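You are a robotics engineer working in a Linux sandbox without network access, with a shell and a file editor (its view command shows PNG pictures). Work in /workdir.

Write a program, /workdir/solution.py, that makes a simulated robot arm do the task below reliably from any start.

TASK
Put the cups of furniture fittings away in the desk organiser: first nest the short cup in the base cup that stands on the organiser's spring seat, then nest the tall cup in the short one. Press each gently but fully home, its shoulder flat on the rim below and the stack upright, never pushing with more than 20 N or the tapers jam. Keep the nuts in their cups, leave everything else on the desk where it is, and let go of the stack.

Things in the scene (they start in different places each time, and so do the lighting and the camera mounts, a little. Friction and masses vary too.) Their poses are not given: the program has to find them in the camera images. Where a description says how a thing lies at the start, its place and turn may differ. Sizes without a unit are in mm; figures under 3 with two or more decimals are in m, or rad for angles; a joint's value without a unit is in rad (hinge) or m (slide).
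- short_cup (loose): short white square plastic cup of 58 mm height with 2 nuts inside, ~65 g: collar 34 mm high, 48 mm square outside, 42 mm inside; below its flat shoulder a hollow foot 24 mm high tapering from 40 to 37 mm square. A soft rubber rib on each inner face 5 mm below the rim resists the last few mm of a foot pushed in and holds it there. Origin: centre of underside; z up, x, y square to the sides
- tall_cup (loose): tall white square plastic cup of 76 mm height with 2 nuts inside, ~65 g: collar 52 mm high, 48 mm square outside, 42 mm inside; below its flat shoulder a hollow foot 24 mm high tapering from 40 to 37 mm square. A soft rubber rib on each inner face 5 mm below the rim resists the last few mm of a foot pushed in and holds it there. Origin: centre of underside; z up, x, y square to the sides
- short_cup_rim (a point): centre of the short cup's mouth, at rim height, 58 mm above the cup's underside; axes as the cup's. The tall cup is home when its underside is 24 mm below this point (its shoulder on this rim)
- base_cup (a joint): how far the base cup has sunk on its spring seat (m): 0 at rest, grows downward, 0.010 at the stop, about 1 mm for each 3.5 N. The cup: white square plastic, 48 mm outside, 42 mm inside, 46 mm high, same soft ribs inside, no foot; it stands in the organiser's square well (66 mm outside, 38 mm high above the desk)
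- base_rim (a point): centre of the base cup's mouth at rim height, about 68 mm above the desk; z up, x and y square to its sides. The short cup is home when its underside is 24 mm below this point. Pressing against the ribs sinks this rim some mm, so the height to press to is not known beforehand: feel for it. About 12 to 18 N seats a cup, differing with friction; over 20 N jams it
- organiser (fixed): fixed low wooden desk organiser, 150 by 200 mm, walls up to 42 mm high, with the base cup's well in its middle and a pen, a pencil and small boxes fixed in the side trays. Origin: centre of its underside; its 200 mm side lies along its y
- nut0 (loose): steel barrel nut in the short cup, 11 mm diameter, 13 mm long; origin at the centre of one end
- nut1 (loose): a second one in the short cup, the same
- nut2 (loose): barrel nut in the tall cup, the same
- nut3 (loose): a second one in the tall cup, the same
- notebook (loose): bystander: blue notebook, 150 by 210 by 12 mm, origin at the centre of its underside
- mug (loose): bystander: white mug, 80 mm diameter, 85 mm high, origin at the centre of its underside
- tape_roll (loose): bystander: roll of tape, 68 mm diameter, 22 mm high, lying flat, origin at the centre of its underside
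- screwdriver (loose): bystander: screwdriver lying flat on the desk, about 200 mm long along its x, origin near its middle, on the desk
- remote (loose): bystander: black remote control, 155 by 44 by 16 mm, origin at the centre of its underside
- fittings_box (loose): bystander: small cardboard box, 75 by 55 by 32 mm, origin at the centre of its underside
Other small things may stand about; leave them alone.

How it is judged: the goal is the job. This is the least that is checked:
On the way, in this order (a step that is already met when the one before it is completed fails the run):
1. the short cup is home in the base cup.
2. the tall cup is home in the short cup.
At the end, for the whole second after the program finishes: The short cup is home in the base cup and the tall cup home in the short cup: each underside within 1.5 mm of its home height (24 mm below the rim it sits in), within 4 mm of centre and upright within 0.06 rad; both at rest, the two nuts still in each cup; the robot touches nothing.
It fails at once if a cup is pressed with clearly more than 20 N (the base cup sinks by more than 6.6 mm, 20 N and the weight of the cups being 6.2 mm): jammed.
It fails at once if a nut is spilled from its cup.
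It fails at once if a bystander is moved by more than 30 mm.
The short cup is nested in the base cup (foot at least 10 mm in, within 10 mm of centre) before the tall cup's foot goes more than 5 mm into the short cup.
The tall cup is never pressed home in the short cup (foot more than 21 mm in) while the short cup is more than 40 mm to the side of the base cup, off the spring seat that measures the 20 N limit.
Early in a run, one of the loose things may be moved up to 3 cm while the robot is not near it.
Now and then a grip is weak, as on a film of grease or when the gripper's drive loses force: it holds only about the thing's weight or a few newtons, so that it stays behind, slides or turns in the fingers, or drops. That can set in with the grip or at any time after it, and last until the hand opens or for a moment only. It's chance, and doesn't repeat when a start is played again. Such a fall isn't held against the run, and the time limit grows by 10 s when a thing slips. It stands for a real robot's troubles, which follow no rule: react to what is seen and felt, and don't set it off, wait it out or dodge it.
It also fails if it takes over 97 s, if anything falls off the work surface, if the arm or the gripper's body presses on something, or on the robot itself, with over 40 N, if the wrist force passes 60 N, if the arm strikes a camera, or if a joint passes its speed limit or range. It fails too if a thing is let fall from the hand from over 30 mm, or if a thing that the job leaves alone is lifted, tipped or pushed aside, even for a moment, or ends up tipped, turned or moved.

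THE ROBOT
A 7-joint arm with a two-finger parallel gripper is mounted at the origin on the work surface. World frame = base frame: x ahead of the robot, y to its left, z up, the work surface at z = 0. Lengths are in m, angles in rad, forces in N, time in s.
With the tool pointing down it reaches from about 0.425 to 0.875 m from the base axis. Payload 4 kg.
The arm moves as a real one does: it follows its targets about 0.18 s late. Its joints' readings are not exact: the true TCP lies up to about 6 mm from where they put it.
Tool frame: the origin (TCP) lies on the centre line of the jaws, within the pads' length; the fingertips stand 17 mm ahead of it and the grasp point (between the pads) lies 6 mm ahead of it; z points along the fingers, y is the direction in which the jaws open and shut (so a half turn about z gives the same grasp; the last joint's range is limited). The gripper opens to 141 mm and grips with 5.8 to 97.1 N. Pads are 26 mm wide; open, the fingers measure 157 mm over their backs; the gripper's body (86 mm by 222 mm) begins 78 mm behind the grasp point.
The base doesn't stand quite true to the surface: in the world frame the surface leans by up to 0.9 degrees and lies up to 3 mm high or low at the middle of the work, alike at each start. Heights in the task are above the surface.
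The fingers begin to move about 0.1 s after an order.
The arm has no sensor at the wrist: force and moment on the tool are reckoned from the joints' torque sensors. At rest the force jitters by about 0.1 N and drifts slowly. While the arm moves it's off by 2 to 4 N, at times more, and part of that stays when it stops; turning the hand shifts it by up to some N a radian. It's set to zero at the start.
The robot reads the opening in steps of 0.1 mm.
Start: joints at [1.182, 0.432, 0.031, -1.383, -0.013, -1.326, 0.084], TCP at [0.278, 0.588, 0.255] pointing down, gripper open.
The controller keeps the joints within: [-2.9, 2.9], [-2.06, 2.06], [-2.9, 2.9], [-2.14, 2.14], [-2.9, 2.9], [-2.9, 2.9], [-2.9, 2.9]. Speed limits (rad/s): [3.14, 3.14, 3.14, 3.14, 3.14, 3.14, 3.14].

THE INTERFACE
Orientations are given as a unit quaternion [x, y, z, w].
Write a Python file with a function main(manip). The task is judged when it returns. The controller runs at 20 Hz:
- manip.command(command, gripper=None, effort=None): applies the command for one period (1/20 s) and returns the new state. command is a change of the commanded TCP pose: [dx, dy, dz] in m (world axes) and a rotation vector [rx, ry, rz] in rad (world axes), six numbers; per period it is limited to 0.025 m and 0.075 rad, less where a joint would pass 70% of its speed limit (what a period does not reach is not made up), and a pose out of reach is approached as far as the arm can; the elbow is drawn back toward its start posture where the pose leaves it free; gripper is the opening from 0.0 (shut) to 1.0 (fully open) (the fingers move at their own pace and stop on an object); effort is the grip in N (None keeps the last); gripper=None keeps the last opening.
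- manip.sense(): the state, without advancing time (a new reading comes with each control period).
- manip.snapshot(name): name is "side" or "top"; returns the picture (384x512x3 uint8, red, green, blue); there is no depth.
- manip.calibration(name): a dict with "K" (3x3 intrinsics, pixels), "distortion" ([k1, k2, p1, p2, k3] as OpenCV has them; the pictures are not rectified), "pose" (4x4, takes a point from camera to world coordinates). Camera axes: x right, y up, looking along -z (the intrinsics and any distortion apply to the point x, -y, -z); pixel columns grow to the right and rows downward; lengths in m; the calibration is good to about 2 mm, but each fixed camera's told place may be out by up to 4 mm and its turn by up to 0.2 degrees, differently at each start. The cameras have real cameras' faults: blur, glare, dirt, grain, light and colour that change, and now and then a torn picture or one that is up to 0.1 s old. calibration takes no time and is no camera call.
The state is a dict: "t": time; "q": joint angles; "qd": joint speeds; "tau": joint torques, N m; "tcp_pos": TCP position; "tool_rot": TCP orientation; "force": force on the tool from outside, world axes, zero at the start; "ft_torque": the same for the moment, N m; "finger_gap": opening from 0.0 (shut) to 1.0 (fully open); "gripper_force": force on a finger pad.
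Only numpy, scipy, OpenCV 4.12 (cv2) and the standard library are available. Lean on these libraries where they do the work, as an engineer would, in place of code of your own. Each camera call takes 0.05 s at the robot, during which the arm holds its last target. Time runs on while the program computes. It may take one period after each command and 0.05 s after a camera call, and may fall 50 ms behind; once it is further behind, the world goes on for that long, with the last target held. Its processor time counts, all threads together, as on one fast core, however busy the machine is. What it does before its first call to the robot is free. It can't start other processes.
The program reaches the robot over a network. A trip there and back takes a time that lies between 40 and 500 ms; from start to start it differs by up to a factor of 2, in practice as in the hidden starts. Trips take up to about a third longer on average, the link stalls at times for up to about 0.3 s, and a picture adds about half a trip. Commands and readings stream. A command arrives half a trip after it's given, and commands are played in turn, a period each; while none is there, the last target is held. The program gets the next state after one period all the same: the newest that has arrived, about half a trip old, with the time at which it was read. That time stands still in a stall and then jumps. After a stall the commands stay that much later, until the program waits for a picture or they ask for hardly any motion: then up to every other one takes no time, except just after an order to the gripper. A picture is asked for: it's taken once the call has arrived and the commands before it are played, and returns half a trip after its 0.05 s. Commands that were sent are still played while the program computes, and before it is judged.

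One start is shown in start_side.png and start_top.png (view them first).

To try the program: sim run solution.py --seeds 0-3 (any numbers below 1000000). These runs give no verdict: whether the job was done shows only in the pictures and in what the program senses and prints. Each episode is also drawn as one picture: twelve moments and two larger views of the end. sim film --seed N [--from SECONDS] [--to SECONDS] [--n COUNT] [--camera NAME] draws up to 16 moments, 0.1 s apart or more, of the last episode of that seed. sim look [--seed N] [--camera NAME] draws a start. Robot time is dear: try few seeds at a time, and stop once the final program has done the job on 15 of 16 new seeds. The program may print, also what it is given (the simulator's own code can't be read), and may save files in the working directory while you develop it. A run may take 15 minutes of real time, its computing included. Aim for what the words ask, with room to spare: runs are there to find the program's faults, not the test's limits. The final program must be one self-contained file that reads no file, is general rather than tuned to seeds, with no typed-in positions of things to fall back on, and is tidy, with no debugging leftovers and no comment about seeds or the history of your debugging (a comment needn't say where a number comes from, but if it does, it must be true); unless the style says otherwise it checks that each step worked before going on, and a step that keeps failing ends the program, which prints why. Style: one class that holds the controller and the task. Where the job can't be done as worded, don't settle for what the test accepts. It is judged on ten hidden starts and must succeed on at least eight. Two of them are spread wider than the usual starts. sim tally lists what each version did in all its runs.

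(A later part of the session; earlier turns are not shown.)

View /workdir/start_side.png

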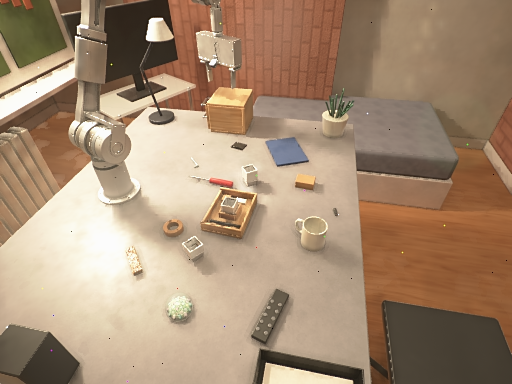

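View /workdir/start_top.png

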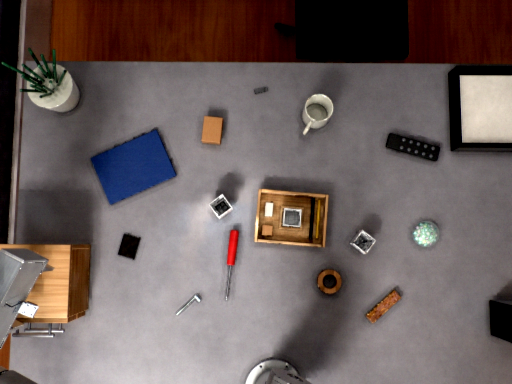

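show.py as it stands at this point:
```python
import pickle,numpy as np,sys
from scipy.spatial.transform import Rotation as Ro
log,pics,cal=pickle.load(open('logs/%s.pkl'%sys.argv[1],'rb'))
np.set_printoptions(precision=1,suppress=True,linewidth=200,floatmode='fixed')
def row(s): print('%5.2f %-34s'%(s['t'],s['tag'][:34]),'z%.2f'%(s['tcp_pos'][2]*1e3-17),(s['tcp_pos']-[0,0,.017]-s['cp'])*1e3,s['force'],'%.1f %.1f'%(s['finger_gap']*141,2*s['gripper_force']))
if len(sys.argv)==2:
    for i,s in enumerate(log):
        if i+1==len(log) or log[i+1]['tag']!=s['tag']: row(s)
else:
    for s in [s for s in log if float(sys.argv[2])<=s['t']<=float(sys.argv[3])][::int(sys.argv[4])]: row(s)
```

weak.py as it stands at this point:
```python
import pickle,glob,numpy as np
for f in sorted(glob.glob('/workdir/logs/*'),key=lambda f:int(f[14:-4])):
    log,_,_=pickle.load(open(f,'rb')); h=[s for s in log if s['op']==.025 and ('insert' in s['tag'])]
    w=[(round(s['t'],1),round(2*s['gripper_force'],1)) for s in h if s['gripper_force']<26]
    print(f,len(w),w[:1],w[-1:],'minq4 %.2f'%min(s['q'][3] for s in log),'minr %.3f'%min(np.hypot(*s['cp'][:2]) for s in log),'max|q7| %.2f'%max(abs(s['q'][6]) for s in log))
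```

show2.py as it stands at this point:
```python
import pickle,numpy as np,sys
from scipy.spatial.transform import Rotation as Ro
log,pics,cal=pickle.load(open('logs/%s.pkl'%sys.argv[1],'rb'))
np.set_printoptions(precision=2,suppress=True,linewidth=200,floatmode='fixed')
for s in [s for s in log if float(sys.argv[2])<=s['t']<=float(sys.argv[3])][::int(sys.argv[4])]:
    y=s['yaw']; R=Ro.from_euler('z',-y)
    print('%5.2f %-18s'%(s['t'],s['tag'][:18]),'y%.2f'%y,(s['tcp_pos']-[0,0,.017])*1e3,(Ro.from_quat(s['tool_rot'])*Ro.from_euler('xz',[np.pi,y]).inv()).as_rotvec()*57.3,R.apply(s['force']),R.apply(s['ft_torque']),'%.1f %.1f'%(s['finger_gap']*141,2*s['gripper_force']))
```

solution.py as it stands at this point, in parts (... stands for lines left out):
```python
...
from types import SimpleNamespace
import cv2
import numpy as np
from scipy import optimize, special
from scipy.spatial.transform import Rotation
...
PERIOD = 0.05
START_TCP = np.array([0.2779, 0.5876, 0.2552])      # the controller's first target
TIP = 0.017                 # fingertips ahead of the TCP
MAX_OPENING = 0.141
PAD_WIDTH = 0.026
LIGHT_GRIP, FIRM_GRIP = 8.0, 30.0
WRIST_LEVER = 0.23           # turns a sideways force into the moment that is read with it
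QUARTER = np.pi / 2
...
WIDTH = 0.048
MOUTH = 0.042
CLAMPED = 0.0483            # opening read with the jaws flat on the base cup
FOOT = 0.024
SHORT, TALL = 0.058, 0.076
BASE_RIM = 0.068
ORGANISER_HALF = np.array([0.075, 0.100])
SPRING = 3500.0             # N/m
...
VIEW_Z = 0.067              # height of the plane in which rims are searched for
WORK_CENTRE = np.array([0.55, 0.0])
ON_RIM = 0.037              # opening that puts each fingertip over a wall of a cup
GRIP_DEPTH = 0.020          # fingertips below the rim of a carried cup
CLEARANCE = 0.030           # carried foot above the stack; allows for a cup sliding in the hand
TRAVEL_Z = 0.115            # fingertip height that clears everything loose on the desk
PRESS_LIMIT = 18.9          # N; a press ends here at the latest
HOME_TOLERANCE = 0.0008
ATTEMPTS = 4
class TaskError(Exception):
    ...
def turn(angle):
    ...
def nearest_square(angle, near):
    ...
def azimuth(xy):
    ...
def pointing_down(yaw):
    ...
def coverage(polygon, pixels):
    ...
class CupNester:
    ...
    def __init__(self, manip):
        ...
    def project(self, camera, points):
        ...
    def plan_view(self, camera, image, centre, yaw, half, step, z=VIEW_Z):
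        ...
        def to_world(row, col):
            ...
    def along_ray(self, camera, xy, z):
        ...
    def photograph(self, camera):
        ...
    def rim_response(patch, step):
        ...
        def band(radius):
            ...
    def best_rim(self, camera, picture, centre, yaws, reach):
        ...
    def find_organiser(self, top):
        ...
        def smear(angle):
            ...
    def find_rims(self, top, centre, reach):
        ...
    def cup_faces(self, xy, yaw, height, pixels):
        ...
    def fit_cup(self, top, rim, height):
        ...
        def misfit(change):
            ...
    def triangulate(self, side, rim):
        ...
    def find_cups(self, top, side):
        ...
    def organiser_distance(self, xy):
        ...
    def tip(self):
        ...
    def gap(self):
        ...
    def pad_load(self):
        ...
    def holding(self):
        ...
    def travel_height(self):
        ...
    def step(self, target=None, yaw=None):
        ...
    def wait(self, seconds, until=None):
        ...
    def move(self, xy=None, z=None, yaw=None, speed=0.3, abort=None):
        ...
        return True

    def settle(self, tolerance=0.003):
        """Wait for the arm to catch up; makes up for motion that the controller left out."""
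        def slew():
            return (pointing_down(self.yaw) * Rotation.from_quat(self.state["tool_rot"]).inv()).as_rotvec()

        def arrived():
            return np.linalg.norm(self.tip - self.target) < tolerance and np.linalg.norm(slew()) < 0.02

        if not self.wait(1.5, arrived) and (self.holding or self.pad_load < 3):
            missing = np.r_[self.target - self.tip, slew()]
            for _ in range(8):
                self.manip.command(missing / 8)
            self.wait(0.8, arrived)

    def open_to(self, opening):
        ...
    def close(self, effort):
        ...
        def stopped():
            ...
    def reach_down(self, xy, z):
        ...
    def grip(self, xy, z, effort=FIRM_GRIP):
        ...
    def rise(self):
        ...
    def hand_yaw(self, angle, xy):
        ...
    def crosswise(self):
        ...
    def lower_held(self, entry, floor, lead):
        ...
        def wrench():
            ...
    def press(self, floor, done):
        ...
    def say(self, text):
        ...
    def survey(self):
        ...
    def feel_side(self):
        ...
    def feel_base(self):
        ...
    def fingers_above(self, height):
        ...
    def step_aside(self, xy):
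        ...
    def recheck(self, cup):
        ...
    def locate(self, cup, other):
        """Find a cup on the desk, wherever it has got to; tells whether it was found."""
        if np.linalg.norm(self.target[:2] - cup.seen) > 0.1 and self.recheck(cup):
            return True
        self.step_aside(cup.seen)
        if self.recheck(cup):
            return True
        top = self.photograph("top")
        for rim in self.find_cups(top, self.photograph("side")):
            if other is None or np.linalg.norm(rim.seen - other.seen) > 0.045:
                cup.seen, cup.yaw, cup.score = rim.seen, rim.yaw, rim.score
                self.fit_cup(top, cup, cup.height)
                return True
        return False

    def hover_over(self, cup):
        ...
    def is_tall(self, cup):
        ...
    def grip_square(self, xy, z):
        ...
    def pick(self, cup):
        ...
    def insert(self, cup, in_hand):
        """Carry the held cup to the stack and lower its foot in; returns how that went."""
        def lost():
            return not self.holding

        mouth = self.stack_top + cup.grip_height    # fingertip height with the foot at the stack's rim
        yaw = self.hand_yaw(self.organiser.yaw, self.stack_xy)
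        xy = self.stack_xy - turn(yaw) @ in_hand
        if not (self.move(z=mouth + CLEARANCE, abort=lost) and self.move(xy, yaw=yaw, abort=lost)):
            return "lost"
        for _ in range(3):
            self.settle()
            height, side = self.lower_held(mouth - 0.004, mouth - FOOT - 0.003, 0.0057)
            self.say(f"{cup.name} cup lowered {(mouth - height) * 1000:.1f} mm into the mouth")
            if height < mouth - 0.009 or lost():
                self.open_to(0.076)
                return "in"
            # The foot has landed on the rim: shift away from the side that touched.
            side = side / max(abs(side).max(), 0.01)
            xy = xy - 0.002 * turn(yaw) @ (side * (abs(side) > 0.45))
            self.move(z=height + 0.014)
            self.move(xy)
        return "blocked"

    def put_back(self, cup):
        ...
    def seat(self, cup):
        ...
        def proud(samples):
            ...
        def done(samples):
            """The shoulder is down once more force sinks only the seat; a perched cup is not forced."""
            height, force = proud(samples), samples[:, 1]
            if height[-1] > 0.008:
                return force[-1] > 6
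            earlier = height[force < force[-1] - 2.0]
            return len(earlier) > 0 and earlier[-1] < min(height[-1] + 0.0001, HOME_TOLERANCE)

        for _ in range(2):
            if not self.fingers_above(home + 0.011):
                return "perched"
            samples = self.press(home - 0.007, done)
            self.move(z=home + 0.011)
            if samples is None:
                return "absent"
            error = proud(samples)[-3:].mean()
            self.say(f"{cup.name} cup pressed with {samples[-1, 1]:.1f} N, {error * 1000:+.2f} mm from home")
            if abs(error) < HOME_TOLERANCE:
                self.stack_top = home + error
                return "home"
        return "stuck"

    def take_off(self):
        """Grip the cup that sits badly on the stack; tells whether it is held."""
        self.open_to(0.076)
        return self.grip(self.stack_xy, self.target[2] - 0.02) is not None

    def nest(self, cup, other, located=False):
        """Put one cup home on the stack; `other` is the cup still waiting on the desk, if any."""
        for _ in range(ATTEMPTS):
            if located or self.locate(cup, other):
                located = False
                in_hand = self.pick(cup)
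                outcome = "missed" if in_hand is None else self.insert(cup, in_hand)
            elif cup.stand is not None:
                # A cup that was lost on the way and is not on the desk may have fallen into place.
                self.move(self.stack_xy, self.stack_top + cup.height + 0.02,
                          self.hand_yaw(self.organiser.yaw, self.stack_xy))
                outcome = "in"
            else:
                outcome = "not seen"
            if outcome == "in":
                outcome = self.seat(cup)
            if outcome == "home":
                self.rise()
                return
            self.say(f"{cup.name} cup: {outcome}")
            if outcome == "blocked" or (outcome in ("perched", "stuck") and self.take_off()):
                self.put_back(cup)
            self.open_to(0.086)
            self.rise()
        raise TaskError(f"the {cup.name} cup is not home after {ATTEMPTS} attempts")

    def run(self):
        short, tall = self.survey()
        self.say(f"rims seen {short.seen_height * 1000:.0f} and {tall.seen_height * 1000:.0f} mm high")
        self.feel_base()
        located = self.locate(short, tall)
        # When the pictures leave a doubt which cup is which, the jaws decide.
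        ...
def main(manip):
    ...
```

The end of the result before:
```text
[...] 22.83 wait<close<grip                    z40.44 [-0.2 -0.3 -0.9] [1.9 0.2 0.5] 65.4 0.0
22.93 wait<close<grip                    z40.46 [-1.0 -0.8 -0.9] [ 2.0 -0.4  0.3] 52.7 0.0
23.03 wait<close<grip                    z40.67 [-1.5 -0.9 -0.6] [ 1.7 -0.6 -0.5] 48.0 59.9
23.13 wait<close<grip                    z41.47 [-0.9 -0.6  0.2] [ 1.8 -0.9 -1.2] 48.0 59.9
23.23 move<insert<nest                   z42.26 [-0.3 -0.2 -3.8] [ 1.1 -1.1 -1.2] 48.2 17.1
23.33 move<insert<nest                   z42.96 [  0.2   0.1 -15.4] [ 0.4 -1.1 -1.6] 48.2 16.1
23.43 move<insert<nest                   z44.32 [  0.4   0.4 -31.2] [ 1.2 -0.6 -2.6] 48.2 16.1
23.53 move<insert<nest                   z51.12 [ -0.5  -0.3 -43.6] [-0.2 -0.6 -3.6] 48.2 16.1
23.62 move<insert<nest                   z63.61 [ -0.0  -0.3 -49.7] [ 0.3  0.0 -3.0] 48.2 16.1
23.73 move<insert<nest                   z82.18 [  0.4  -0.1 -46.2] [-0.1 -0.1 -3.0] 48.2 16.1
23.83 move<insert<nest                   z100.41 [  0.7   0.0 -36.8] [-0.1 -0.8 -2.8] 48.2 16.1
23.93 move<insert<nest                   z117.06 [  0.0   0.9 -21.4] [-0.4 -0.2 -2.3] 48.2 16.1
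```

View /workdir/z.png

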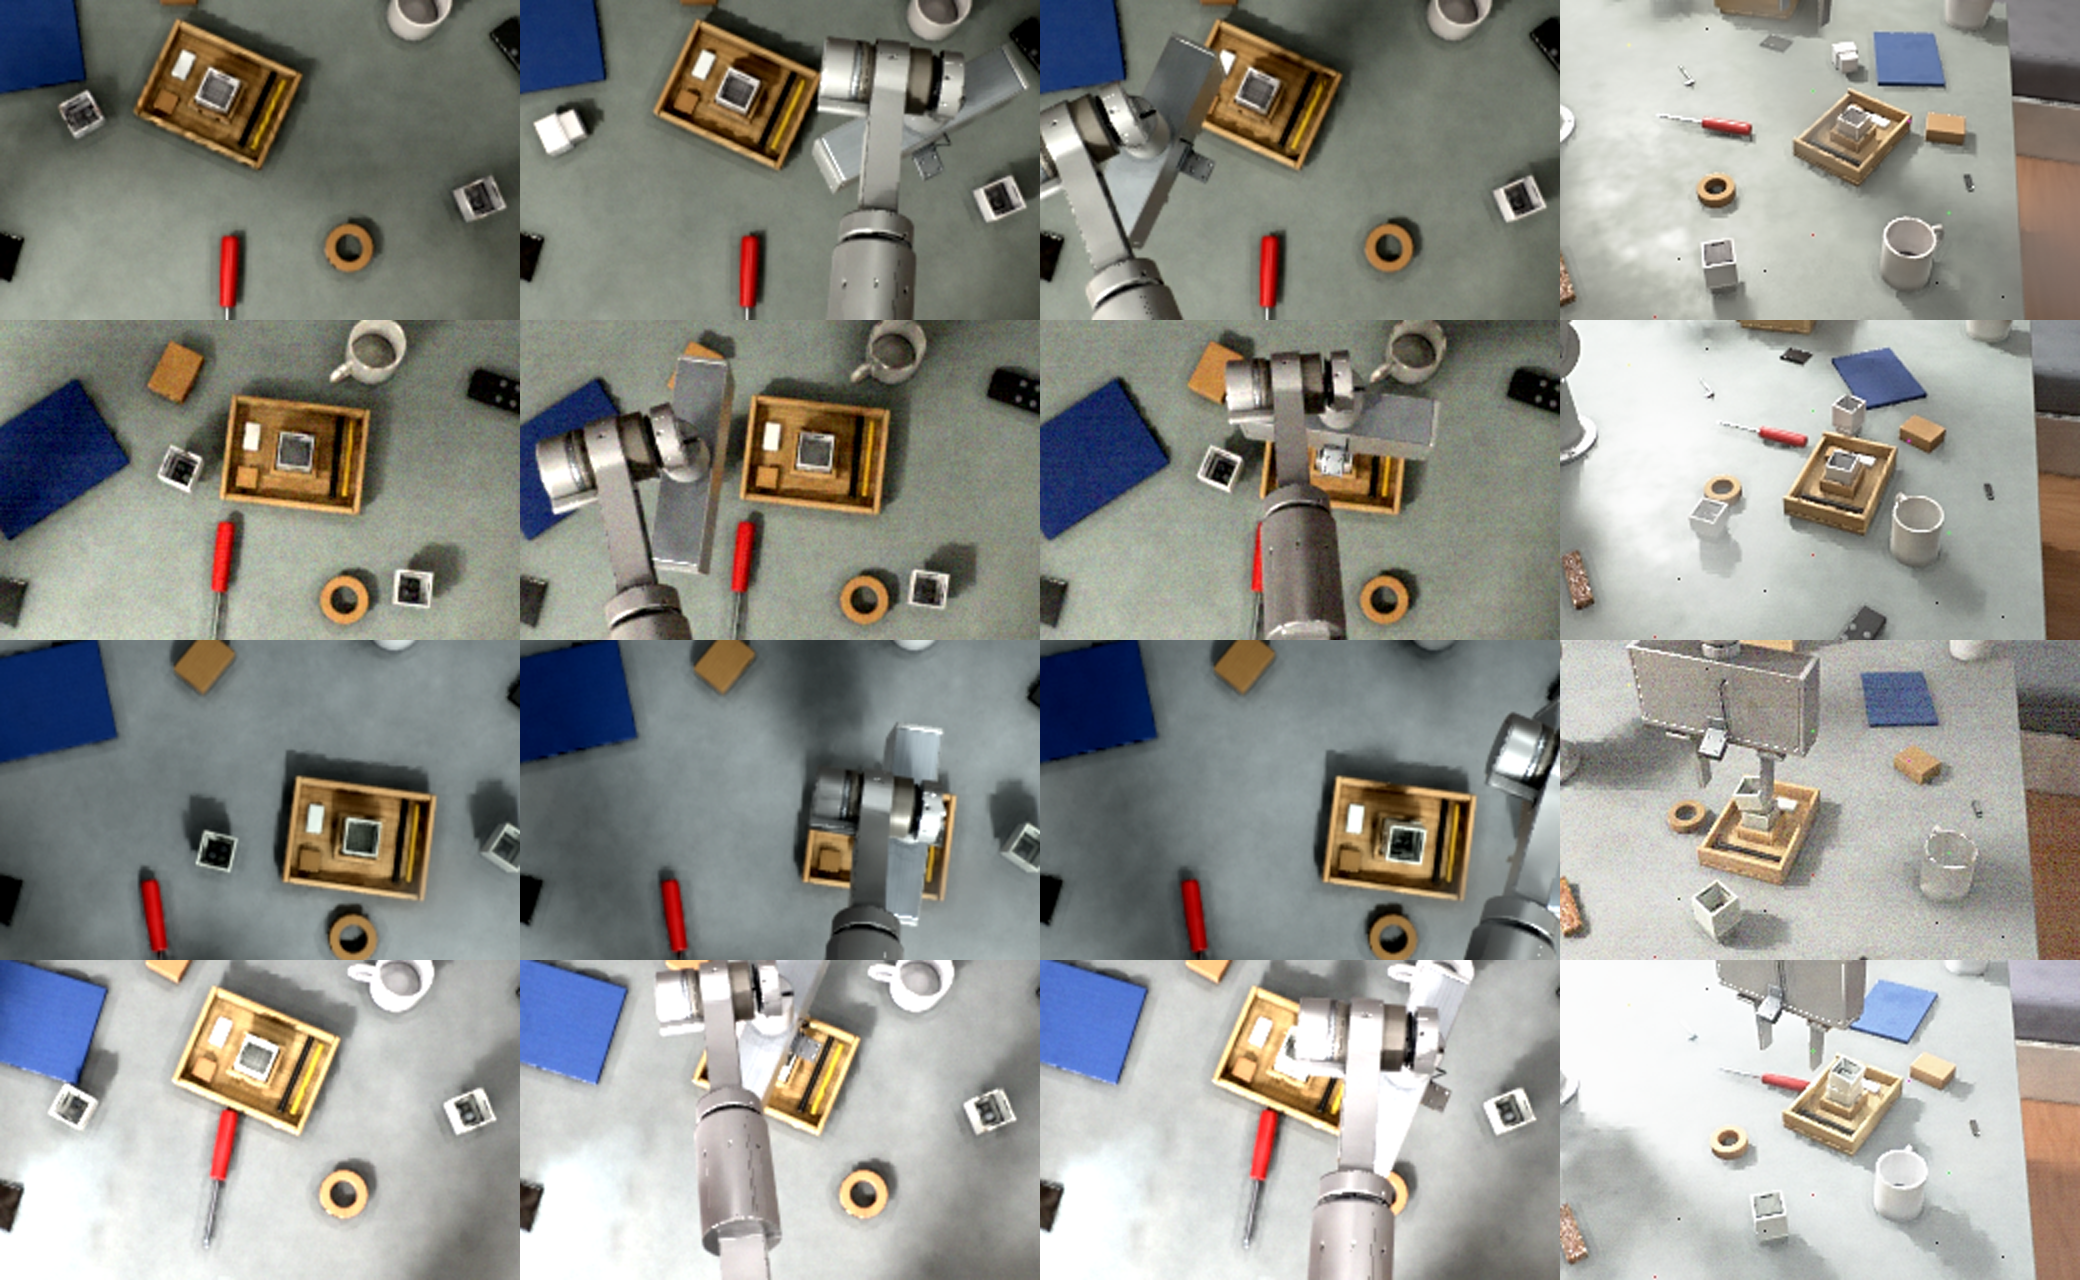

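```bash
cd /workdir; python3 show.py 1481 29.5 34.5 3; echo; python3 show.py 635 25.5 30 3; sim film --seed 17 --from 24.6 --to 30 --n 8 --camera side;  sim film --seed 18 --from 28.8 --to 34 --n 8 --camera side; python3 - <<'E'
import pickle,cv2,numpy as np
R=[]
for k in (635,1481):
    log,p,c=pickle.load(open('logs/%d.pkl'%k,'rb')); S=[x[2] for x in p if x[0]=='side']
    R.append(np.hstack([cv2.resize(np.median(S[i:i+3],0).astype('uint8')[160:250,200:310,::-1],None,fx=4,fy=4,interpolation=cv2.INTER_CUBIC) for i in (0,3,9)]))
cv2.imwrite('z.png',np.vstack(R))
E
```

View /workdir/z.png

```text
29.53 step<wait<open_to                  z123.86 [-1.0 -0.2 -2.7] [ 1.4 -0.9  0.6] 49.5 0.0
29.68 step<wait<open_to                  z124.03 [-1.6 -0.3 -2.5] [ 1.3 -0.7 -0.6] 69.2 0.0
29.82 step<move<fingers_above            z124.87 [-0.9 -0.1  1.8] [ 0.6 -1.1 -0.6] 75.7 0.0
29.98 step<move<fingers_above            z125.15 [-0.7  0.0  8.5] [ 0.5 -1.0 -0.9] 76.0 0.0
30.12 step<wait<fingers_above            z124.42 [2.4 0.4 7.8] [-0.2 -1.2  0.7] 76.0 0.0
30.28 step<wait<fingers_above            z120.03 [1.3 0.2 3.4] [ 0.3 -1.3  0.8] 76.0 0.0
30.41 step<wait<fingers_above            z118.41 [0.7 0.1 1.8] [ 0.3 -1.1  0.9] 76.0 0.0
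30.57 step<wait<fingers_above            z117.44 [0.3 0.0 0.8] [ 0.7 -1.2  0.7] 72.1 0.0
30.73 step<wait<fingers_above            z117.11 [0.1 0.0 0.5] [ 0.8 -1.0  0.8] 52.4 0.0
30.88 step<press<seat                    z117.00 [-0.5  0.3  0.8] [ 0.1 -0.7  1.4] 38.1 0.5
31.02 step<press<seat                    z116.84 [-1.1  0.1  1.6] [ 0.5 -0.9  0.7] 37.1 0.6
31.18 step<press<seat                    z116.57 [-0.8  0.0  2.2] [-0.5 -1.3  1.7] 37.0 1.0
31.33 step<press<seat                    z115.67 [-0.4 -0.0  2.1] [-0.6 -1.5  2.4] 37.0 1.4
31.48 step<press<seat                    z115.00 [0.1 0.0 2.3] [-0.6 -1.5  2.6] 37.0 1.7
31.62 step<press<seat                    z114.27 [0.6 0.2 2.4] [-0.2 -1.2  3.3] 37.0 1.9
31.77 step<press<seat                    z113.25 [1.4 0.3 2.2] [-0.9 -1.2  3.2] 37.0 1.9
31.93 step<press<seat                    z112.73 [1.4 0.3 2.5] [ 0.2 -0.9  3.9] 37.0 2.6
32.08 step<press<seat                    z112.05 [1.3 0.3 2.6] [ 1.0 -0.6  4.8] 37.0 3.2
32.23 step<press<seat                    z109.90 [-0.8 -0.7  1.5] [ 0.2 -0.7  0.8] 37.0 0.0
32.38 step<press<seat                    z109.19 [-0.7 -0.6  2.1] [ 0.1 -0.4  1.0] 37.0 0.0
32.53 step<press<seat                    z108.52 [-0.3 -0.2  2.8] [-0.5 -0.6  0.9] 37.0 0.0
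32.67 step<press<seat                    z107.44 [-0.1 -0.1  3.1] [-0.5 -0.2  1.1] 37.0 0.0
32.83 step<press<seat                    z106.18 [ 0.0 -0.0  3.2] [-0.5  0.4  1.8] 37.0 0.6
32.98 step<press<seat                    z105.20 [ 0.3 -0.1  3.0] [-0.7  0.4  3.0] 37.0 1.3
33.13 step<press<seat                    z104.06 [ 0.5 -0.1  2.7] [-0.3  0.2  3.9] 37.0 1.0
33.27 step<press<seat                    z102.19 [-1.6 -0.1  2.0] [-0.3 -0.2  0.9] 37.0 0.0
33.42 step<press<seat                    z101.50 [-0.8 -0.1  2.7] [-1.1 -0.1  1.0] 37.0 0.2
33.58 step<press<seat                    z100.55 [-0.7 -0.0  3.1] [-0.9 -0.2  1.2] 37.0 0.4
33.73 step<press<seat                    z99.32 [-0.6  0.0  2.8] [-1.7 -0.2  2.2] 37.0 1.1
33.88 step<move<seat                     z98.04 [-0.5  0.1  1.0] [-2.2 -0.0  3.0] 37.0 1.7
34.02 step<move<seat                     z97.02 [ -0.3   0.2 -11.5] [-2.7  0.1  3.9] 37.0 2.1
34.17 step<move<seat                     z96.84 [ -0.5   0.1 -19.8] [-2.0  0.1  3.2] 37.0 1.6
34.33 step<wait<open_to                  z102.52 [ -1.9  -0.5 -14.1] [-0.4 -1.0 -0.6] 37.0 0.0
34.48 step<wait<open_to                  z112.59 [ 0.9  0.1 -4.1] [-0.2 -1.5 -0.3] 39.3 0.0

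25.50 step<wait<open_to                  z138.65 [ 0.2  1.4 -0.2] [0.3 0.7 0.4] 51.7 0.0
25.65 step<wait<open_to                  z138.70 [ 0.5  3.1 -0.2] [ 0.0  1.6 -0.1] 72.1 0.0
25.80 step<move<fingers_above            z138.70 [0.2 1.4 3.7] [-0.3  0.7 -0.0] 75.9 0.0
25.95 step<move<fingers_above            z138.70 [-0.0  0.3 16.7] [-0.1  1.0 -0.1] 76.0 0.0
26.10 step<move<fingers_above            z134.70 [ 2.0 -0.9 20.6] [-0.6  0.6  2.0] 76.0 0.0
26.25 step<wait<fingers_above            z122.68 [ 1.0 -1.1  8.6] [-0.2 -0.1  1.2] 76.0 0.0
26.40 step<wait<fingers_above            z116.31 [ 0.1 -1.0  2.2] [0.8 0.1 0.7] 76.0 0.0
26.55 step<wait<fingers_above            z114.99 [ 0.0 -0.9  0.9] [0.5 0.4 0.8] 76.0 0.0
26.69 step<wait<fingers_above            z114.68 [ 0.0 -0.6  0.5] [0.7 0.1 1.0] 70.3 0.0
26.85 step<wait<fingers_above            z114.54 [ 0.0 -0.4  0.4] [ 0.8 -0.1  1.1] 48.9 0.0
27.00 step<press<seat                    z114.46 [ 0.0 -0.2  0.8] [ 0.7 -0.4  0.9] 37.7 0.0
27.15 step<press<seat                    z114.41 [-0.0 -0.1  2.1] [ 0.8 -0.1  1.0] 37.0 0.0
27.30 step<press<seat                    z113.78 [ 0.0 -0.1  2.8] [ 0.7 -0.2  1.2] 37.0 0.0
27.45 step<press<seat                    z112.57 [-0.0 -0.1  2.9] [ 0.7 -0.1  1.2] 37.0 0.0
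27.60 step<press<seat                    z111.24 [-0.0 -0.1  3.0] [0.5 0.1 1.5] 37.0 0.0
27.75 step<press<seat                    z109.91 [-0.0 -0.0  3.0] [0.5 0.3 1.6] 37.0 0.0
27.90 step<press<seat                    z108.56 [-0.0 -0.0  3.0] [0.4 0.3 1.9] 37.0 0.0
28.05 step<press<seat                    z107.21 [-0.0 -0.0  3.0] [0.3 0.1 2.0] 37.0 0.0
28.20 step<press<seat                    z105.86 [0.0 0.1 3.0] [-0.1  0.3  1.8] 37.0 0.0
28.35 step<press<seat                    z104.50 [0.1 0.2 3.0] [-0.2  0.1  2.0] 37.0 0.0
28.50 step<press<seat                    z103.15 [0.1 0.2 3.0] [-0.2  0.4  1.9] 37.0 0.0
28.64 step<press<seat                    z101.88 [0.1 0.2 3.0] [-0.4  0.8  1.7] 37.0 0.0
28.80 step<press<seat                    z100.45 [0.1 0.3 3.0] [-0.2  0.8  1.7] 37.0 0.0
28.95 step<press<seat                    z99.11 [0.1 0.1 3.0] [-0.2  0.7  1.7] 37.0 0.0
29.10 step<press<seat                    z97.76 [0.0 0.1 3.0] [0.3 0.7 1.7] 37.0 0.0
29.25 step<press<seat                    z96.40 [0.0 0.1 3.0] [0.3 0.7 1.9] 37.0 0.0
29.40 step<move<seat                     z95.05 [ 0.0  0.1 -2.1] [0.3 0.3 2.0] 37.0 0.0
29.55 step<move<seat                     z94.02 [ -0.0   0.1 -15.9] [0.4 0.5 1.9] 37.0 0.0
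29.70 step<wait<open_to                  z95.67 [ -2.2   0.4 -18.5] [ 2.2 -0.3 -0.8] 37.0 0.5
29.85 step<wait<open_to                  z106.65 [-1.4  0.6 -7.5] [-0.3 -0.6 -0.6] 37.0 0.0
30.00 step<wait<open_to                  z112.31 [-0.4  0.4 -1.8] [-0.8 -0.7 -1.2] 47.9 0.0
picture: /workdir/pics/part_1_17.png
picture: /workdir/pics/part_2_18.png
```

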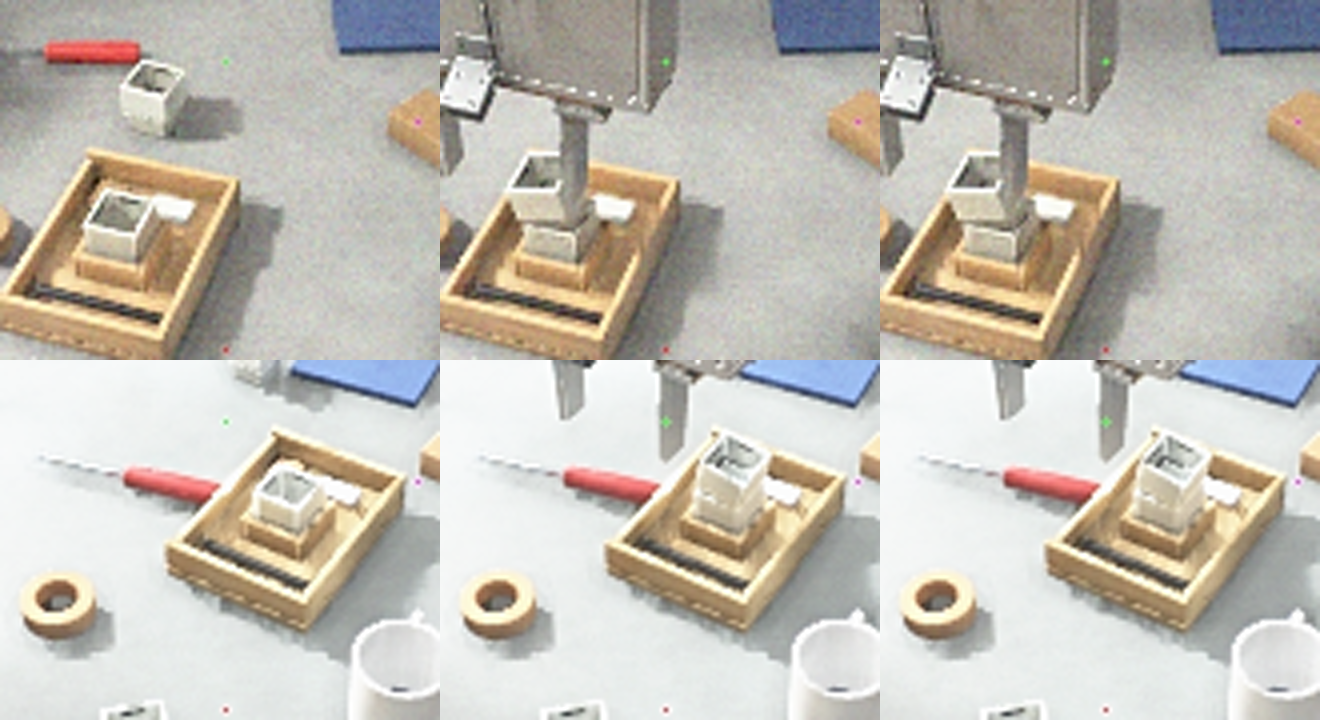

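```bash
cd /workdir; cat > e.py <<'E'
exec(open('ed.py').read())
rep('''        def arrived():
            return np.linalg.norm(self.tip - self.target) < tolerance and np.linalg.norm(slew()) < 0.02

        if not self.wait(1.5, arrived) and (self.holding or self.pad_load < 3):
''','''        def arrived(within=tolerance):
            return np.linalg.norm(self.tip - self.target) < within and np.linalg.norm(slew()) < 0.02

        if not self.wait(1.5, arrived) and not arrived(0.003) and (self.holding or self.pad_load < 3):
''')
rep('''            if other is None or np.linalg.norm(rim.seen - other.seen) > 0.045:
''','''            taken = other is not None and np.linalg.norm(rim.seen - other.seen) < 0.045
            if (not taken and rim.score > 0.65 * cup.score and rim.support > 0.5
                    and self.organiser_distance(rim.seen) > 0.02):
''')
rep('''            return "lost"
        for _ in range(3):''','''            return "askew" if np.linalg.norm(self.tip[:2] - xy) < 0.02 else "lost"
        for _ in range(3):''')
rep('''            if height < mouth - 0.009 or lost():
''','''            if lost():
                return "askew"
            if height < mouth - 0.009:
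''')
rep('''            self.say(f"{cup.name} cup lowered {(mouth - height) * 1000:.1f} mm into the mouth")
            if lost():
                return "askew"
''','''            if lost():
                return "askew"
            self.say(f"{cup.name} cup lowered {(mouth - height) * 1000:.1f} mm into the mouth")
''')
rep('''                return "perched"''','''                return "askew"''')
rep('''                return "absent"''','''                return "askew"''')
rep('''                self.stack_top = home + error
                return "home"
''','''                self.stack_top = home + error
                return "home"
            if error > 0.006:
                return "askew"
''')
fn('take_off','''
    def straighten(self, cup):
        """Pinch a cup that leans in the stack's mouth from both sides, so that it slides in.

        Tells whether a cup was there.
        """
        home = self.stack_top + cup.height - FOOT
        self.open_to(0.11)
        if np.linalg.norm(self.target[:2] - self.stack_xy) > 0.02:
            self.move(z=max(self.target[2], home + 0.04))
        self.move(self.stack_xy, yaw=self.hand_yaw(self.organiser.yaw, self.stack_xy))
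        self.settle()
        if not self.reach_down(self.stack_xy, home - 0.005):
            return False
        for last in (False, True):
            self.close(LIGHT_GRIP)
            there = self.gap > WIDTH - 0.004
            self.open_to(0.076 if last else 0.11)
            if not there:
                return False
            if not last:
                self.wait(0.2)
                self.move(yaw=self.crosswise())
                self.settle()
        return True

    def take_off(self):
        """Grip the cup that sits badly on the stack; tells whether it is held."""
        self.open_to(0.086)
        return self.grip(self.stack_xy, self.target[2] - 0.02) is not None
''')
fn('nest','''
    def nest(self, cup, other, located=False):
        """Put one cup home on the stack; `other` is the cup still waiting on the desk, if any."""
        for _ in range(ATTEMPTS):
            if located or self.locate(cup, other):
                located = False
                in_hand = self.pick(cup)
                outcome = "missed" if in_hand is None else self.insert(cup, in_hand)
            else:
                # A cup that was lost on the way and is not on the desk may have fallen on the stack.
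                outcome = "not seen" if cup.stand is None else "askew"
            if outcome == "in":
                outcome = self.seat(cup)
            if outcome == "askew":
                self.say(f"{cup.name} cup may be lying askew on the stack")
                outcome = self.seat(cup) if self.straighten(cup) else "not seen"
            if outcome == "home":
                self.rise()
                return
            self.say(f"{cup.name} cup: {outcome}")
            if outcome == "blocked" or (outcome in ("askew", "stuck") and self.take_off()):
                self.put_back(cup)
            self.open_to(0.086)
            self.move(z=max(self.travel_height, self.stack_top + cup.height))
        reason = "it is not standing anywhere in view" if outcome == "not seen" else outcome
        raise TaskError(f"the {cup.name} cup is not home after {ATTEMPTS} attempts: {reason}")
''')
open('solution.py','w').write(s)
E
python3 e.py; sed -n '/^# fault injection/,$p' inj.py | sed 's/{15:0,16:1,17:2,18:3}\[SEED\]/MODE/' > injtail.py
cat > inj.sh <<'E'
(echo "MODE=$2"; cat solution.py devtail.py injtail.py) > inj$1.py; sim run inj$1.py --seeds $1 > o$1.txt 2>&1
E
sh inj.sh 17 2 & sh inj.sh 18 3 & (cat solution.py devtail.py > dev.py; sim run dev.py --seeds 28-29 > o28.txt) & wait; cat o17.txt o18.txt o28.txt; python3 weak.py
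```

```text
seed 17: ran (65.23 s, 0.88 s of it while the program computed)
  peaks (forces smoothed over 0.04 s; joint_speed as a share of its limit): {'wrist_N': 20.64, 'joint_speed': 0.42}
  printed:
      0.0 s  rims seen 53 and 68 mm high
     15.0 s  base cup felt [ 8.4 -1.9  1.1] mm from where it was seen, seat 3.26 N/mm
     24.6 s  INJECT
     25.0 s  short cup may be lying askew on the stack
     37.1 s  short cup pressed with 19.0 N, +0.22 mm from home
     53.1 s  tall cup lowered 20.2 mm into the mouth
     60.2 s  tall cup pressed with 19.0 N, -0.01 mm from home
     60.8 s  both cups are home
     63.3 s  CHECK unloaded +0.28 mm
    logs/635.pkl
seed 17 drawn, picture: /workdir/pics/film_33_17.png
1 run
seed 18: ran (71.05 s, 0.88 s of it while the program computed)
  peaks (forces smoothed over 0.04 s; joint_speed as a share of its limit): {'wrist_N': 18.51, 'joint_speed': 0.42}
  printed:
      0.0 s  rims seen 64 and 75 mm high
     17.8 s  base cup felt [3.9 2.1 3.6] mm from where it was seen, seat 3.28 N/mm
     29.2 s  INJECT
     29.5 s  short cup may be lying askew on the stack
     41.3 s  short cup pressed with 18.0 N, -0.17 mm from home
     54.4 s  tall cup lowered -1.2 mm into the mouth
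     56.9 s  tall cup lowered -1.0 mm into the mouth
     60.1 s  tall cup lowered 17.4 mm into the mouth
     65.9 s  tall cup pressed with 16.5 N, +0.02 mm from home
     66.6 s  both cups are home
     69.1 s  CHECK unloaded -0.01 mm
    logs/1481.pkl
seed 18 drawn, picture: /workdir/pics/film_34_18.png
1 run
seed 28: ran (60.63 s, 0.93 s of it while the program computed)
  peaks (forces smoothed over 0.04 s; joint_speed as a share of its limit): {'wrist_N': 18.81, 'joint_speed': 0.41}
  printed:
      0.0 s  rims seen 54 and 72 mm high
     14.0 s  base cup felt [5.1 1.1 4.3] mm from where it was seen, seat 3.29 N/mm
     27.0 s  short cup lowered 17.3 mm into the mouth
     34.0 s  short cup pressed with 18.9 N, +0.12 mm from home
     48.5 s  tall cup lowered 18.7 mm into the mouth
     55.8 s  tall cup pressed with 18.9 N, +0.01 mm from home
     56.3 s  both cups are home
     58.7 s  CHECK unloaded +0.26 mm
    logs/4121.pkl
seed 29: ran (63.03 s, 0.93 s of it while the program computed)
  peaks (forces smoothed over 0.04 s; joint_speed as a share of its limit): {'wrist_N': 16.57, 'joint_speed': 0.44}
  printed:
      0.0 s  rims seen 55 and 76 mm high
     17.1 s  base cup felt [5.  2.9 2.5] mm from where it was seen, seat 3.26 N/mm
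     31.9 s  short cup lowered 20.2 mm into the mouth
     37.2 s  short cup pressed with 16.2 N, -0.02 mm from home
     52.6 s  tall cup lowered 21.6 mm into the mouth
     58.0 s  tall cup pressed with 16.1 N, -0.04 mm from home
     58.6 s  both cups are home
     61.0 s  CHECK unloaded -0.02 mm
    logs/6576.pkl
seed 28 drawn, picture: /workdir/pics/film_36_28.png
seed 29 drawn, picture: /workdir/pics/film_36_29.png
2 run
/workdir/logs/0.pkl 0 [] [] minq4 -2.07 minr 0.469 max|q7| 1.07
/workdir/logs/483.pkl 0 [] [] minq4 -1.96 minr 0.485 max|q7| 1.24
/workdir/logs/635.pkl 2 [(24.9, 0.0)] [(25.0, 0.0)] minq4 -2.07 minr 0.482 max|q7| 1.62
/workdir/logs/1481.pkl 96 [(29.4, 0.0)] [(54.1, 14.5)] minq4 -1.73 minr 0.601 max|q7| 1.07
/workdir/logs/2093.pkl 0 [] [] minq4 -1.91 minr 0.520 max|q7| 1.28
/workdir/logs/2101.pkl 0 [] [] minq4 -2.00 minr 0.474 max|q7| 1.37
/workdir/logs/2445.pkl 0 [] [] minq4 -2.04 minr 0.486 max|q7| 1.70
/workdir/logs/2878.pkl 0 [] [] minq4 -1.86 minr 0.542 max|q7| 1.88
/workdir/logs/3064.pkl 0 [] [] minq4 -1.98 minr 0.519 max|q7| 0.97
/workdir/logs/3441.pkl 0 [] [] minq4 -1.92 minr 0.531 max|q7| 1.70
/workdir/logs/3777.pkl 2 [(23.9, 0.0)] [(24.0, 0.0)] minq4 -2.13 minr 0.432 max|q7| 1.99
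/workdir/logs/4121.pkl 4 [(21.6, 25.3)] [(21.7, 3.5)] minq4 -2.12 minr 0.437 max|q7| 1.26
/workdir/logs/5355.pkl 0 [] [] minq4 -1.76 minr 0.550 max|q7| 1.93
/workdir/logs/5690.pkl 126 [(48.3, 35.1)] [(54.5, 31.5)] minq4 -1.85 minr 0.573 max|q7| 2.07
/workdir/logs/6576.pkl 0 [] [] minq4 -2.10 minr 0.454 max|q7| 1.85
/workdir/logs/7703.pkl 2 [(26.4, 0.0)] [(26.5, 0.0)] minq4 -2.08 minr 0.454 max|q7| 1.60
/workdir/logs/7998.pkl 0 [] [] minq4 -1.89 minr 0.558 max|q7| 1.91
/workdir/logs/9396.pkl 116 [(23.2, 27.0)] [(28.9, 16.1)] minq4 -1.96 minr 0.529 max|q7| 1.13
```

```bash
cd /workdir; python3 show2.py 1481 49.0 50.2 3;  python3 show2.py 1481 53.6 54.5 2; python3 show2.py 1481 56.2 57 2; python3 show2.py 1481 58.3 60.3 4; python3 show.py 635 | head -22; python3 show2.py 635 5.6 7.4 2
```

View /workdir/pics/film_36_29.png

```text
49.02 step<wait<close    y-1.18 [ 547.59 -247.38   59.36] [0.03 0.11 0.02] [ 2.80  2.95 -0.42] [ 0.11 -0.01 -0.73] 48.0 59.9
49.16 step<wait<close    y-1.18 [ 547.42 -247.37   59.63] [0.03 0.06 0.03] [2.85 3.24 0.19] [ 0.12 -0.02 -0.74] 48.0 59.9
49.31 step<move<insert   y-1.18 [ 547.39 -247.44   59.86] [0.01 0.03 0.05] [ 3.17  3.04 -0.79] [ 0.07 -0.03 -0.75] 48.2 14.6
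49.46 step<move<insert   y-1.18 [ 547.66 -247.55   60.80] [-0.01 -0.03  0.06] [ 2.35  2.61 -1.97] [-0.04 -0.07 -0.66] 48.2 14.5
49.61 step<move<insert   y-1.18 [ 544.67 -246.46   69.70] [0.13 0.29 0.03] [ 2.21  2.29 -3.33] [-0.14 -0.16 -0.61] 48.2 14.5
49.76 step<move<insert   y-1.18 [ 545.50 -246.67   93.22] [0.11 0.23 0.06] [ 1.67  1.76 -2.85] [-0.18 -0.20 -0.46] 48.2 14.5
49.91 step<move<insert   y-1.18 [ 547.07 -247.29  123.56] [ 0.01 -0.00  0.07] [ 2.31  3.54 -2.41] [-0.15 -0.21 -0.72] 48.2 14.5
50.06 step<move<insert   y-1.18 [ 547.29 -247.44  154.15] [-0.01 -0.05  0.07] [ 2.29  3.44 -1.92] [-0.16 -0.21 -0.68] 48.2 14.5
53.62 step<lower_held<in y-0.38 [616.40  53.72 170.37] [-0.00  0.00  0.08] [ 1.44 -0.12 -0.36] [ 0.08  0.05 -0.19] 48.2 14.5
53.71 step<lower_held<in y-0.38 [616.41  53.72 168.96] [-0.00  0.00  0.08] [ 2.07 -0.12  0.05] [ 0.11  0.08 -0.26] 48.2 14.5
53.81 step<lower_held<in y-0.38 [616.40  53.71 167.43] [-0.00  0.00  0.08] [ 2.38 -0.46  0.09] [ 0.13  0.09 -0.27] 48.2 14.5
53.91 step<lower_held<in y-0.38 [616.41  53.72 165.94] [-0.00  0.00  0.08] [ 2.00 -0.93  0.96] [ 0.15  0.13 -0.22] 48.2 14.5
54.01 step<lower_held<in y-0.38 [616.49  53.75 164.60] [ 0.00 -0.01  0.08] [ 1.79 -0.49  1.55] [ 0.18  0.18 -0.24] 48.2 14.5
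54.11 step<lower_held<in y-0.38 [616.46  53.76 163.07] [ 0.00 -0.01  0.08] [ 1.78 -0.47  1.51] [ 0.20  0.19 -0.23] 48.2 14.5
54.21 step<lower_held<in y-0.38 [616.48  53.75 161.98] [-0.01 -0.01  0.11] [1.16 0.05 4.32] [ 0.23  0.18 -0.22] 48.0 60.0
54.31 step<lower_held<in y-0.38 [616.49  53.70 161.10] [-0.01 -0.01  0.22] [ 0.63 -0.06  6.87] [ 0.25  0.18 -0.16] 48.0 60.0
54.41 step<lower_held<in y-0.38 [616.50  53.68 160.23] [-0.02 -0.01  0.26] [0.22 0.10 9.71] [ 0.32  0.20 -0.16] 48.0 60.0
56.22 step<lower_held<in y-0.38 [614.62  54.46 167.85] [ 0.00 -0.02  0.07] [1.58 0.55 0.96] [ 0.23  0.17 -0.29] 48.0 60.0
56.31 step<lower_held<in y-0.38 [614.58  54.47 166.53] [-0.00 -0.01  0.07] [1.47 0.69 0.71] [ 0.21  0.14 -0.28] 48.0 60.0
56.41 step<lower_held<in y-0.38 [614.57  54.44 165.03] [-0.00 -0.00  0.07] [1.58 0.37 1.17] [ 0.26  0.19 -0.27] 48.0 60.0
56.51 step<lower_held<in y-0.38 [614.55  54.44 163.42] [-0.00  0.00  0.08] [1.64 0.38 1.39] [ 0.30  0.23 -0.28] 48.0 60.0
56.62 step<lower_held<in y-0.38 [614.62  54.45 162.21] [-0.00 -0.01  0.08] [1.36 0.47 4.11] [ 0.36  0.30 -0.28] 48.0 60.0
56.72 step<lower_held<in y-0.38 [614.64  54.42 161.28] [-0.01 -0.01  0.09] [1.09 0.52 6.67] [ 0.39  0.30 -0.28] 48.0 60.0
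56.81 step<lower_held<in y-0.38 [614.65  54.40 160.33] [-0.02 -0.02  0.10] [0.66 0.37 9.16] [ 0.41  0.29 -0.23] 48.0 60.0
56.91 step<move<insert   y-0.38 [614.64  54.36 159.63] [-0.03 -0.01  0.14] [ 0.94  0.26 11.09] [ 0.44  0.28 -0.25] 48.0 60.0
58.31 step<lower_held<in y-0.38 [612.92  53.06 170.14] [ 0.02 -0.10  0.07] [2.83 0.46 0.56] [ 0.19  0.13 -0.46] 48.0 60.0
58.51 step<lower_held<in y-0.38 [612.77  53.05 166.75] [ 0.00 -0.03  0.08] [2.69 0.17 0.42] [ 0.20  0.11 -0.40] 48.0 60.0
58.71 step<lower_held<in y-0.38 [612.71  53.03 163.21] [-0.00 -0.00  0.08] [2.35 0.28 0.53] [ 0.19  0.12 -0.38] 48.0 60.0
58.91 step<lower_held<in y-0.38 [612.95  53.46 159.83] [ 0.03 -0.04  0.09] [1.82 0.89 1.23] [ 0.37  0.13 -0.27] 48.0 60.0
59.11 step<lower_held<in y-0.38 [612.59  53.84 156.26] [0.05 0.01 0.14] [1.47 0.99 1.14] [ 0.45  0.32 -0.28] 48.0 60.0
59.32 step<lower_held<in y-0.38 [612.75  53.89 152.75] [ 0.05 -0.01  0.13] [0.95 2.02 1.95] [ 0.63  0.40 -0.29] 48.0 60.0
59.52 step<lower_held<in y-0.38 [612.88  53.97 149.28] [ 0.04 -0.03  0.13] [1.03 2.73 1.90] [ 0.73  0.33 -0.32] 48.0 60.0
59.71 step<lower_held<in y-0.38 [613.02  54.07 146.00] [ 0.03 -0.04  0.14] [1.35 2.55 2.84] [ 0.87  0.35 -0.30] 48.0 60.0
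59.91 step<lower_held<in y-0.38 [613.24  54.10 143.01] [ 0.01 -0.07  0.13] [1.02 2.79 5.98] [ 0.90  0.50 -0.31] 48.0 60.0
60.11 step<lower_held<in y-0.38 [613.38  54.11 140.63] [ 0.01 -0.07  0.11] [ 0.91  3.18 10.14] [ 0.96  0.67 -0.41] 48.0 60.0
 4.66 step<move<feel_base                z118.28 [ 5.9 11.4  3.3] [-0.6  0.8  0.4] 100.0 0.0
 4.71 step<wait<settle                   z117.38 [4.0 7.1 2.4] [-0.9  0.1  0.5] 100.0 0.0
 5.71 step<move<reach_down               z67.48 [ 0.0  0.3 10.5] [-0.4  0.2  2.1] 100.0 0.0
 5.91 step<wait<settle                   z58.99 [-0.1 -0.1  2.0] [-0.3  1.3  1.7] 100.0 0.0
 6.81 step<wait<close                    z57.33 [ 6.0 -0.6  0.3] [ 14.0  -2.4 -11.2] 52.5 16.0
 7.06 step<move<feel_side                z57.24 [-2.3  0.4  0.2] [ 9.6 -1.2 -6.7] 53.2 10.3
 7.16 step<wait<open_to                  z56.24 [-6.6  1.2 -0.8] [0.5 0.0 0.4] 63.0 0.2
 7.36 step<wait<settle                   z56.44 [-1.5  0.3 -0.6] [ 0.8  0.3 -1.3] 65.9 0.0
 7.91 step<wait<close                    z57.16 [ 0.5 -0.0  0.2] [-0.9  0.4 -1.5] 48.2 16.0
 8.36 step<wait<open_to                  z57.06 [ 0.1 -0.0  0.1] [-1.2  0.5  0.3] 74.1 0.0
10.01 step<move<feel_base                z57.45 [-0.9  0.6  0.5] [ 1.1 -0.2  1.0] 100.0 0.0
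10.26 step<wait<settle                   z57.46 [-0.8  0.6  0.5] [ 1.3 -0.2  0.3] 100.0 0.0
11.06 step<wait<close                    z57.52 [ 0.6 -0.9  0.5] [ 2.5 -1.2 -0.4] 48.2 16.0
11.56 step<wait<open_to                  z57.17 [-0.2  1.2  0.2] [ 1.9 -1.8 -0.1] 74.9 0.0
11.96 step<move<fingers_above            z62.03 [ -1.5   0.8 -18.0] [ 2.4 -0.5 -1.5] 76.0 0.0
12.76 step<wait<fingers_above            z81.13 [ 1.6 -0.1  1.1] [ 0.5 -0.5 -0.5] 39.2 0.0
14.96 step<press<feel_base               z65.66 [0.3 0.0 2.8] [ 0.8  0.5 12.4] 37.0 11.2
15.51 step<move<rise                     z72.48 [ -2.7  -0.2 -42.5] [ 1.1 -1.1 -3.0] 37.0 0.0
15.75 step<wait<rise                     z103.58 [  0.1  -0.6 -11.4] [ 1.4 -0.9 -0.3] 37.0 0.0
17.62 step<move<hover_over               z116.97 [ 10.3 -27.2   2.0] [ 1.0 -1.2  0.5] 86.0 0.0
17.77 step<wait<settle                   z116.97 [ 4.2 -6.5  2.0] [ 2.9 -0.3  0.2] 86.0 0.0
19.07 step<move<reach_down               z48.21 [-0.0 -0.1  9.1] [ 1.7 -0.1  1.6] 86.0 0.0
 5.61 step<move<reach_do y1.45 [484.05 -88.68  74.66] [-0.00 -0.00  0.18] [-0.43  0.76  1.70] [-0.58  0.05 -0.13] 100.0 0.0
 5.71 step<move<reach_do y1.45 [483.89 -89.16  67.48] [-0.00  0.01  0.12] [0.15 0.47 2.15] [-0.62  0.21  0.01] 100.0 0.0
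 5.81 step<wait<settle   y1.45 [483.78 -89.45  62.06] [-0.00  0.02  0.08] [0.71 0.59 1.71] [-0.54  0.31  0.12] 100.0 0.0
 5.91 step<wait<settle   y1.45 [483.77 -89.57  58.99] [0.00 0.02 0.07] [1.23 0.46 1.70] [-0.53  0.39  0.22] 100.0 0.0
 5.92 step<wait<close    y1.45 [483.78 -89.59  58.70] [-0.00  0.02  0.06] [1.04 0.48 1.73] [-0.54  0.39  0.20] 100.0 0.0
 6.11 step<wait<close    y1.45 [483.97 -89.60  57.55] [-0.00 -0.01  0.07] [1.24 0.45 2.17] [-0.59  0.41  0.20] 100.0 0.0
 6.21 step<wait<close    y1.45 [483.97 -89.55  57.43] [ 0.00 -0.02  0.07] [1.13 0.49 2.40] [-0.60  0.41  0.21] 100.0 0.0
 6.31 step<wait<close    y1.45 [483.96 -89.48  57.37] [ 0.01 -0.02  0.08] [1.26 0.61 2.40] [-0.60  0.42  0.20] 94.3 0.0
 6.41 step<wait<close    y1.45 [483.95 -89.40  57.32] [ 0.01 -0.01  0.08] [1.14 0.41 2.34] [-0.58  0.39  0.19] 81.1 0.0
 6.51 step<wait<close    y1.45 [483.91 -89.33  57.26] [ 0.02 -0.01  0.09] [1.09 0.42 2.15] [-0.57  0.37  0.17] 67.0 0.0
 6.61 step<wait<close    y1.45 [489.24 -89.98  57.41] [-0.09 -0.77  0.13] [ -0.69 -15.88 -13.52] [-4.06  0.69  0.23] 53.8 16.3
 6.71 step<wait<close    y1.45 [489.83 -90.06  57.34] [-0.09 -0.83  0.12] [ -0.83 -14.35 -11.77] [-3.87  0.60  0.20] 52.5 16.0
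 6.81 step<wait<close    y1.45 [489.87 -90.07  57.33] [-0.08 -0.83  0.12] [ -0.71 -14.21 -11.22] [-3.91  0.61  0.19] 52.5 16.0
 6.91 step<move<feel_sid y1.45 [489.90 -90.06  57.32] [-0.07 -0.84  0.12] [ -0.79 -14.24 -10.61] [-3.88  0.60  0.20] 52.4 16.0
 7.01 step<move<feel_sid y1.45 [489.98 -90.10  57.32] [-0.07 -0.84  0.13] [ -0.68 -14.02 -10.72] [-3.79  0.55  0.18] 52.3 15.9
 7.11 step<wait<open_to  y1.45 [487.60 -89.75  57.02] [-0.01 -0.44  0.08] [ 0.18 -2.57  2.52] [-0.71  0.40  0.17] 57.9 2.3
 7.21 step<wait<settle   y1.45 [484.51 -89.15  55.91] [0.12 0.33 0.04] [-0.00 -0.26  0.28] [0.00 0.11 0.06] 65.0 0.0
 7.31 step<wait<settle   y1.45 [487.95 -89.69  56.13] [0.08 0.21 0.03] [0.90 0.86 0.14] [-0.26  0.19  0.11] 65.9 0.0
```

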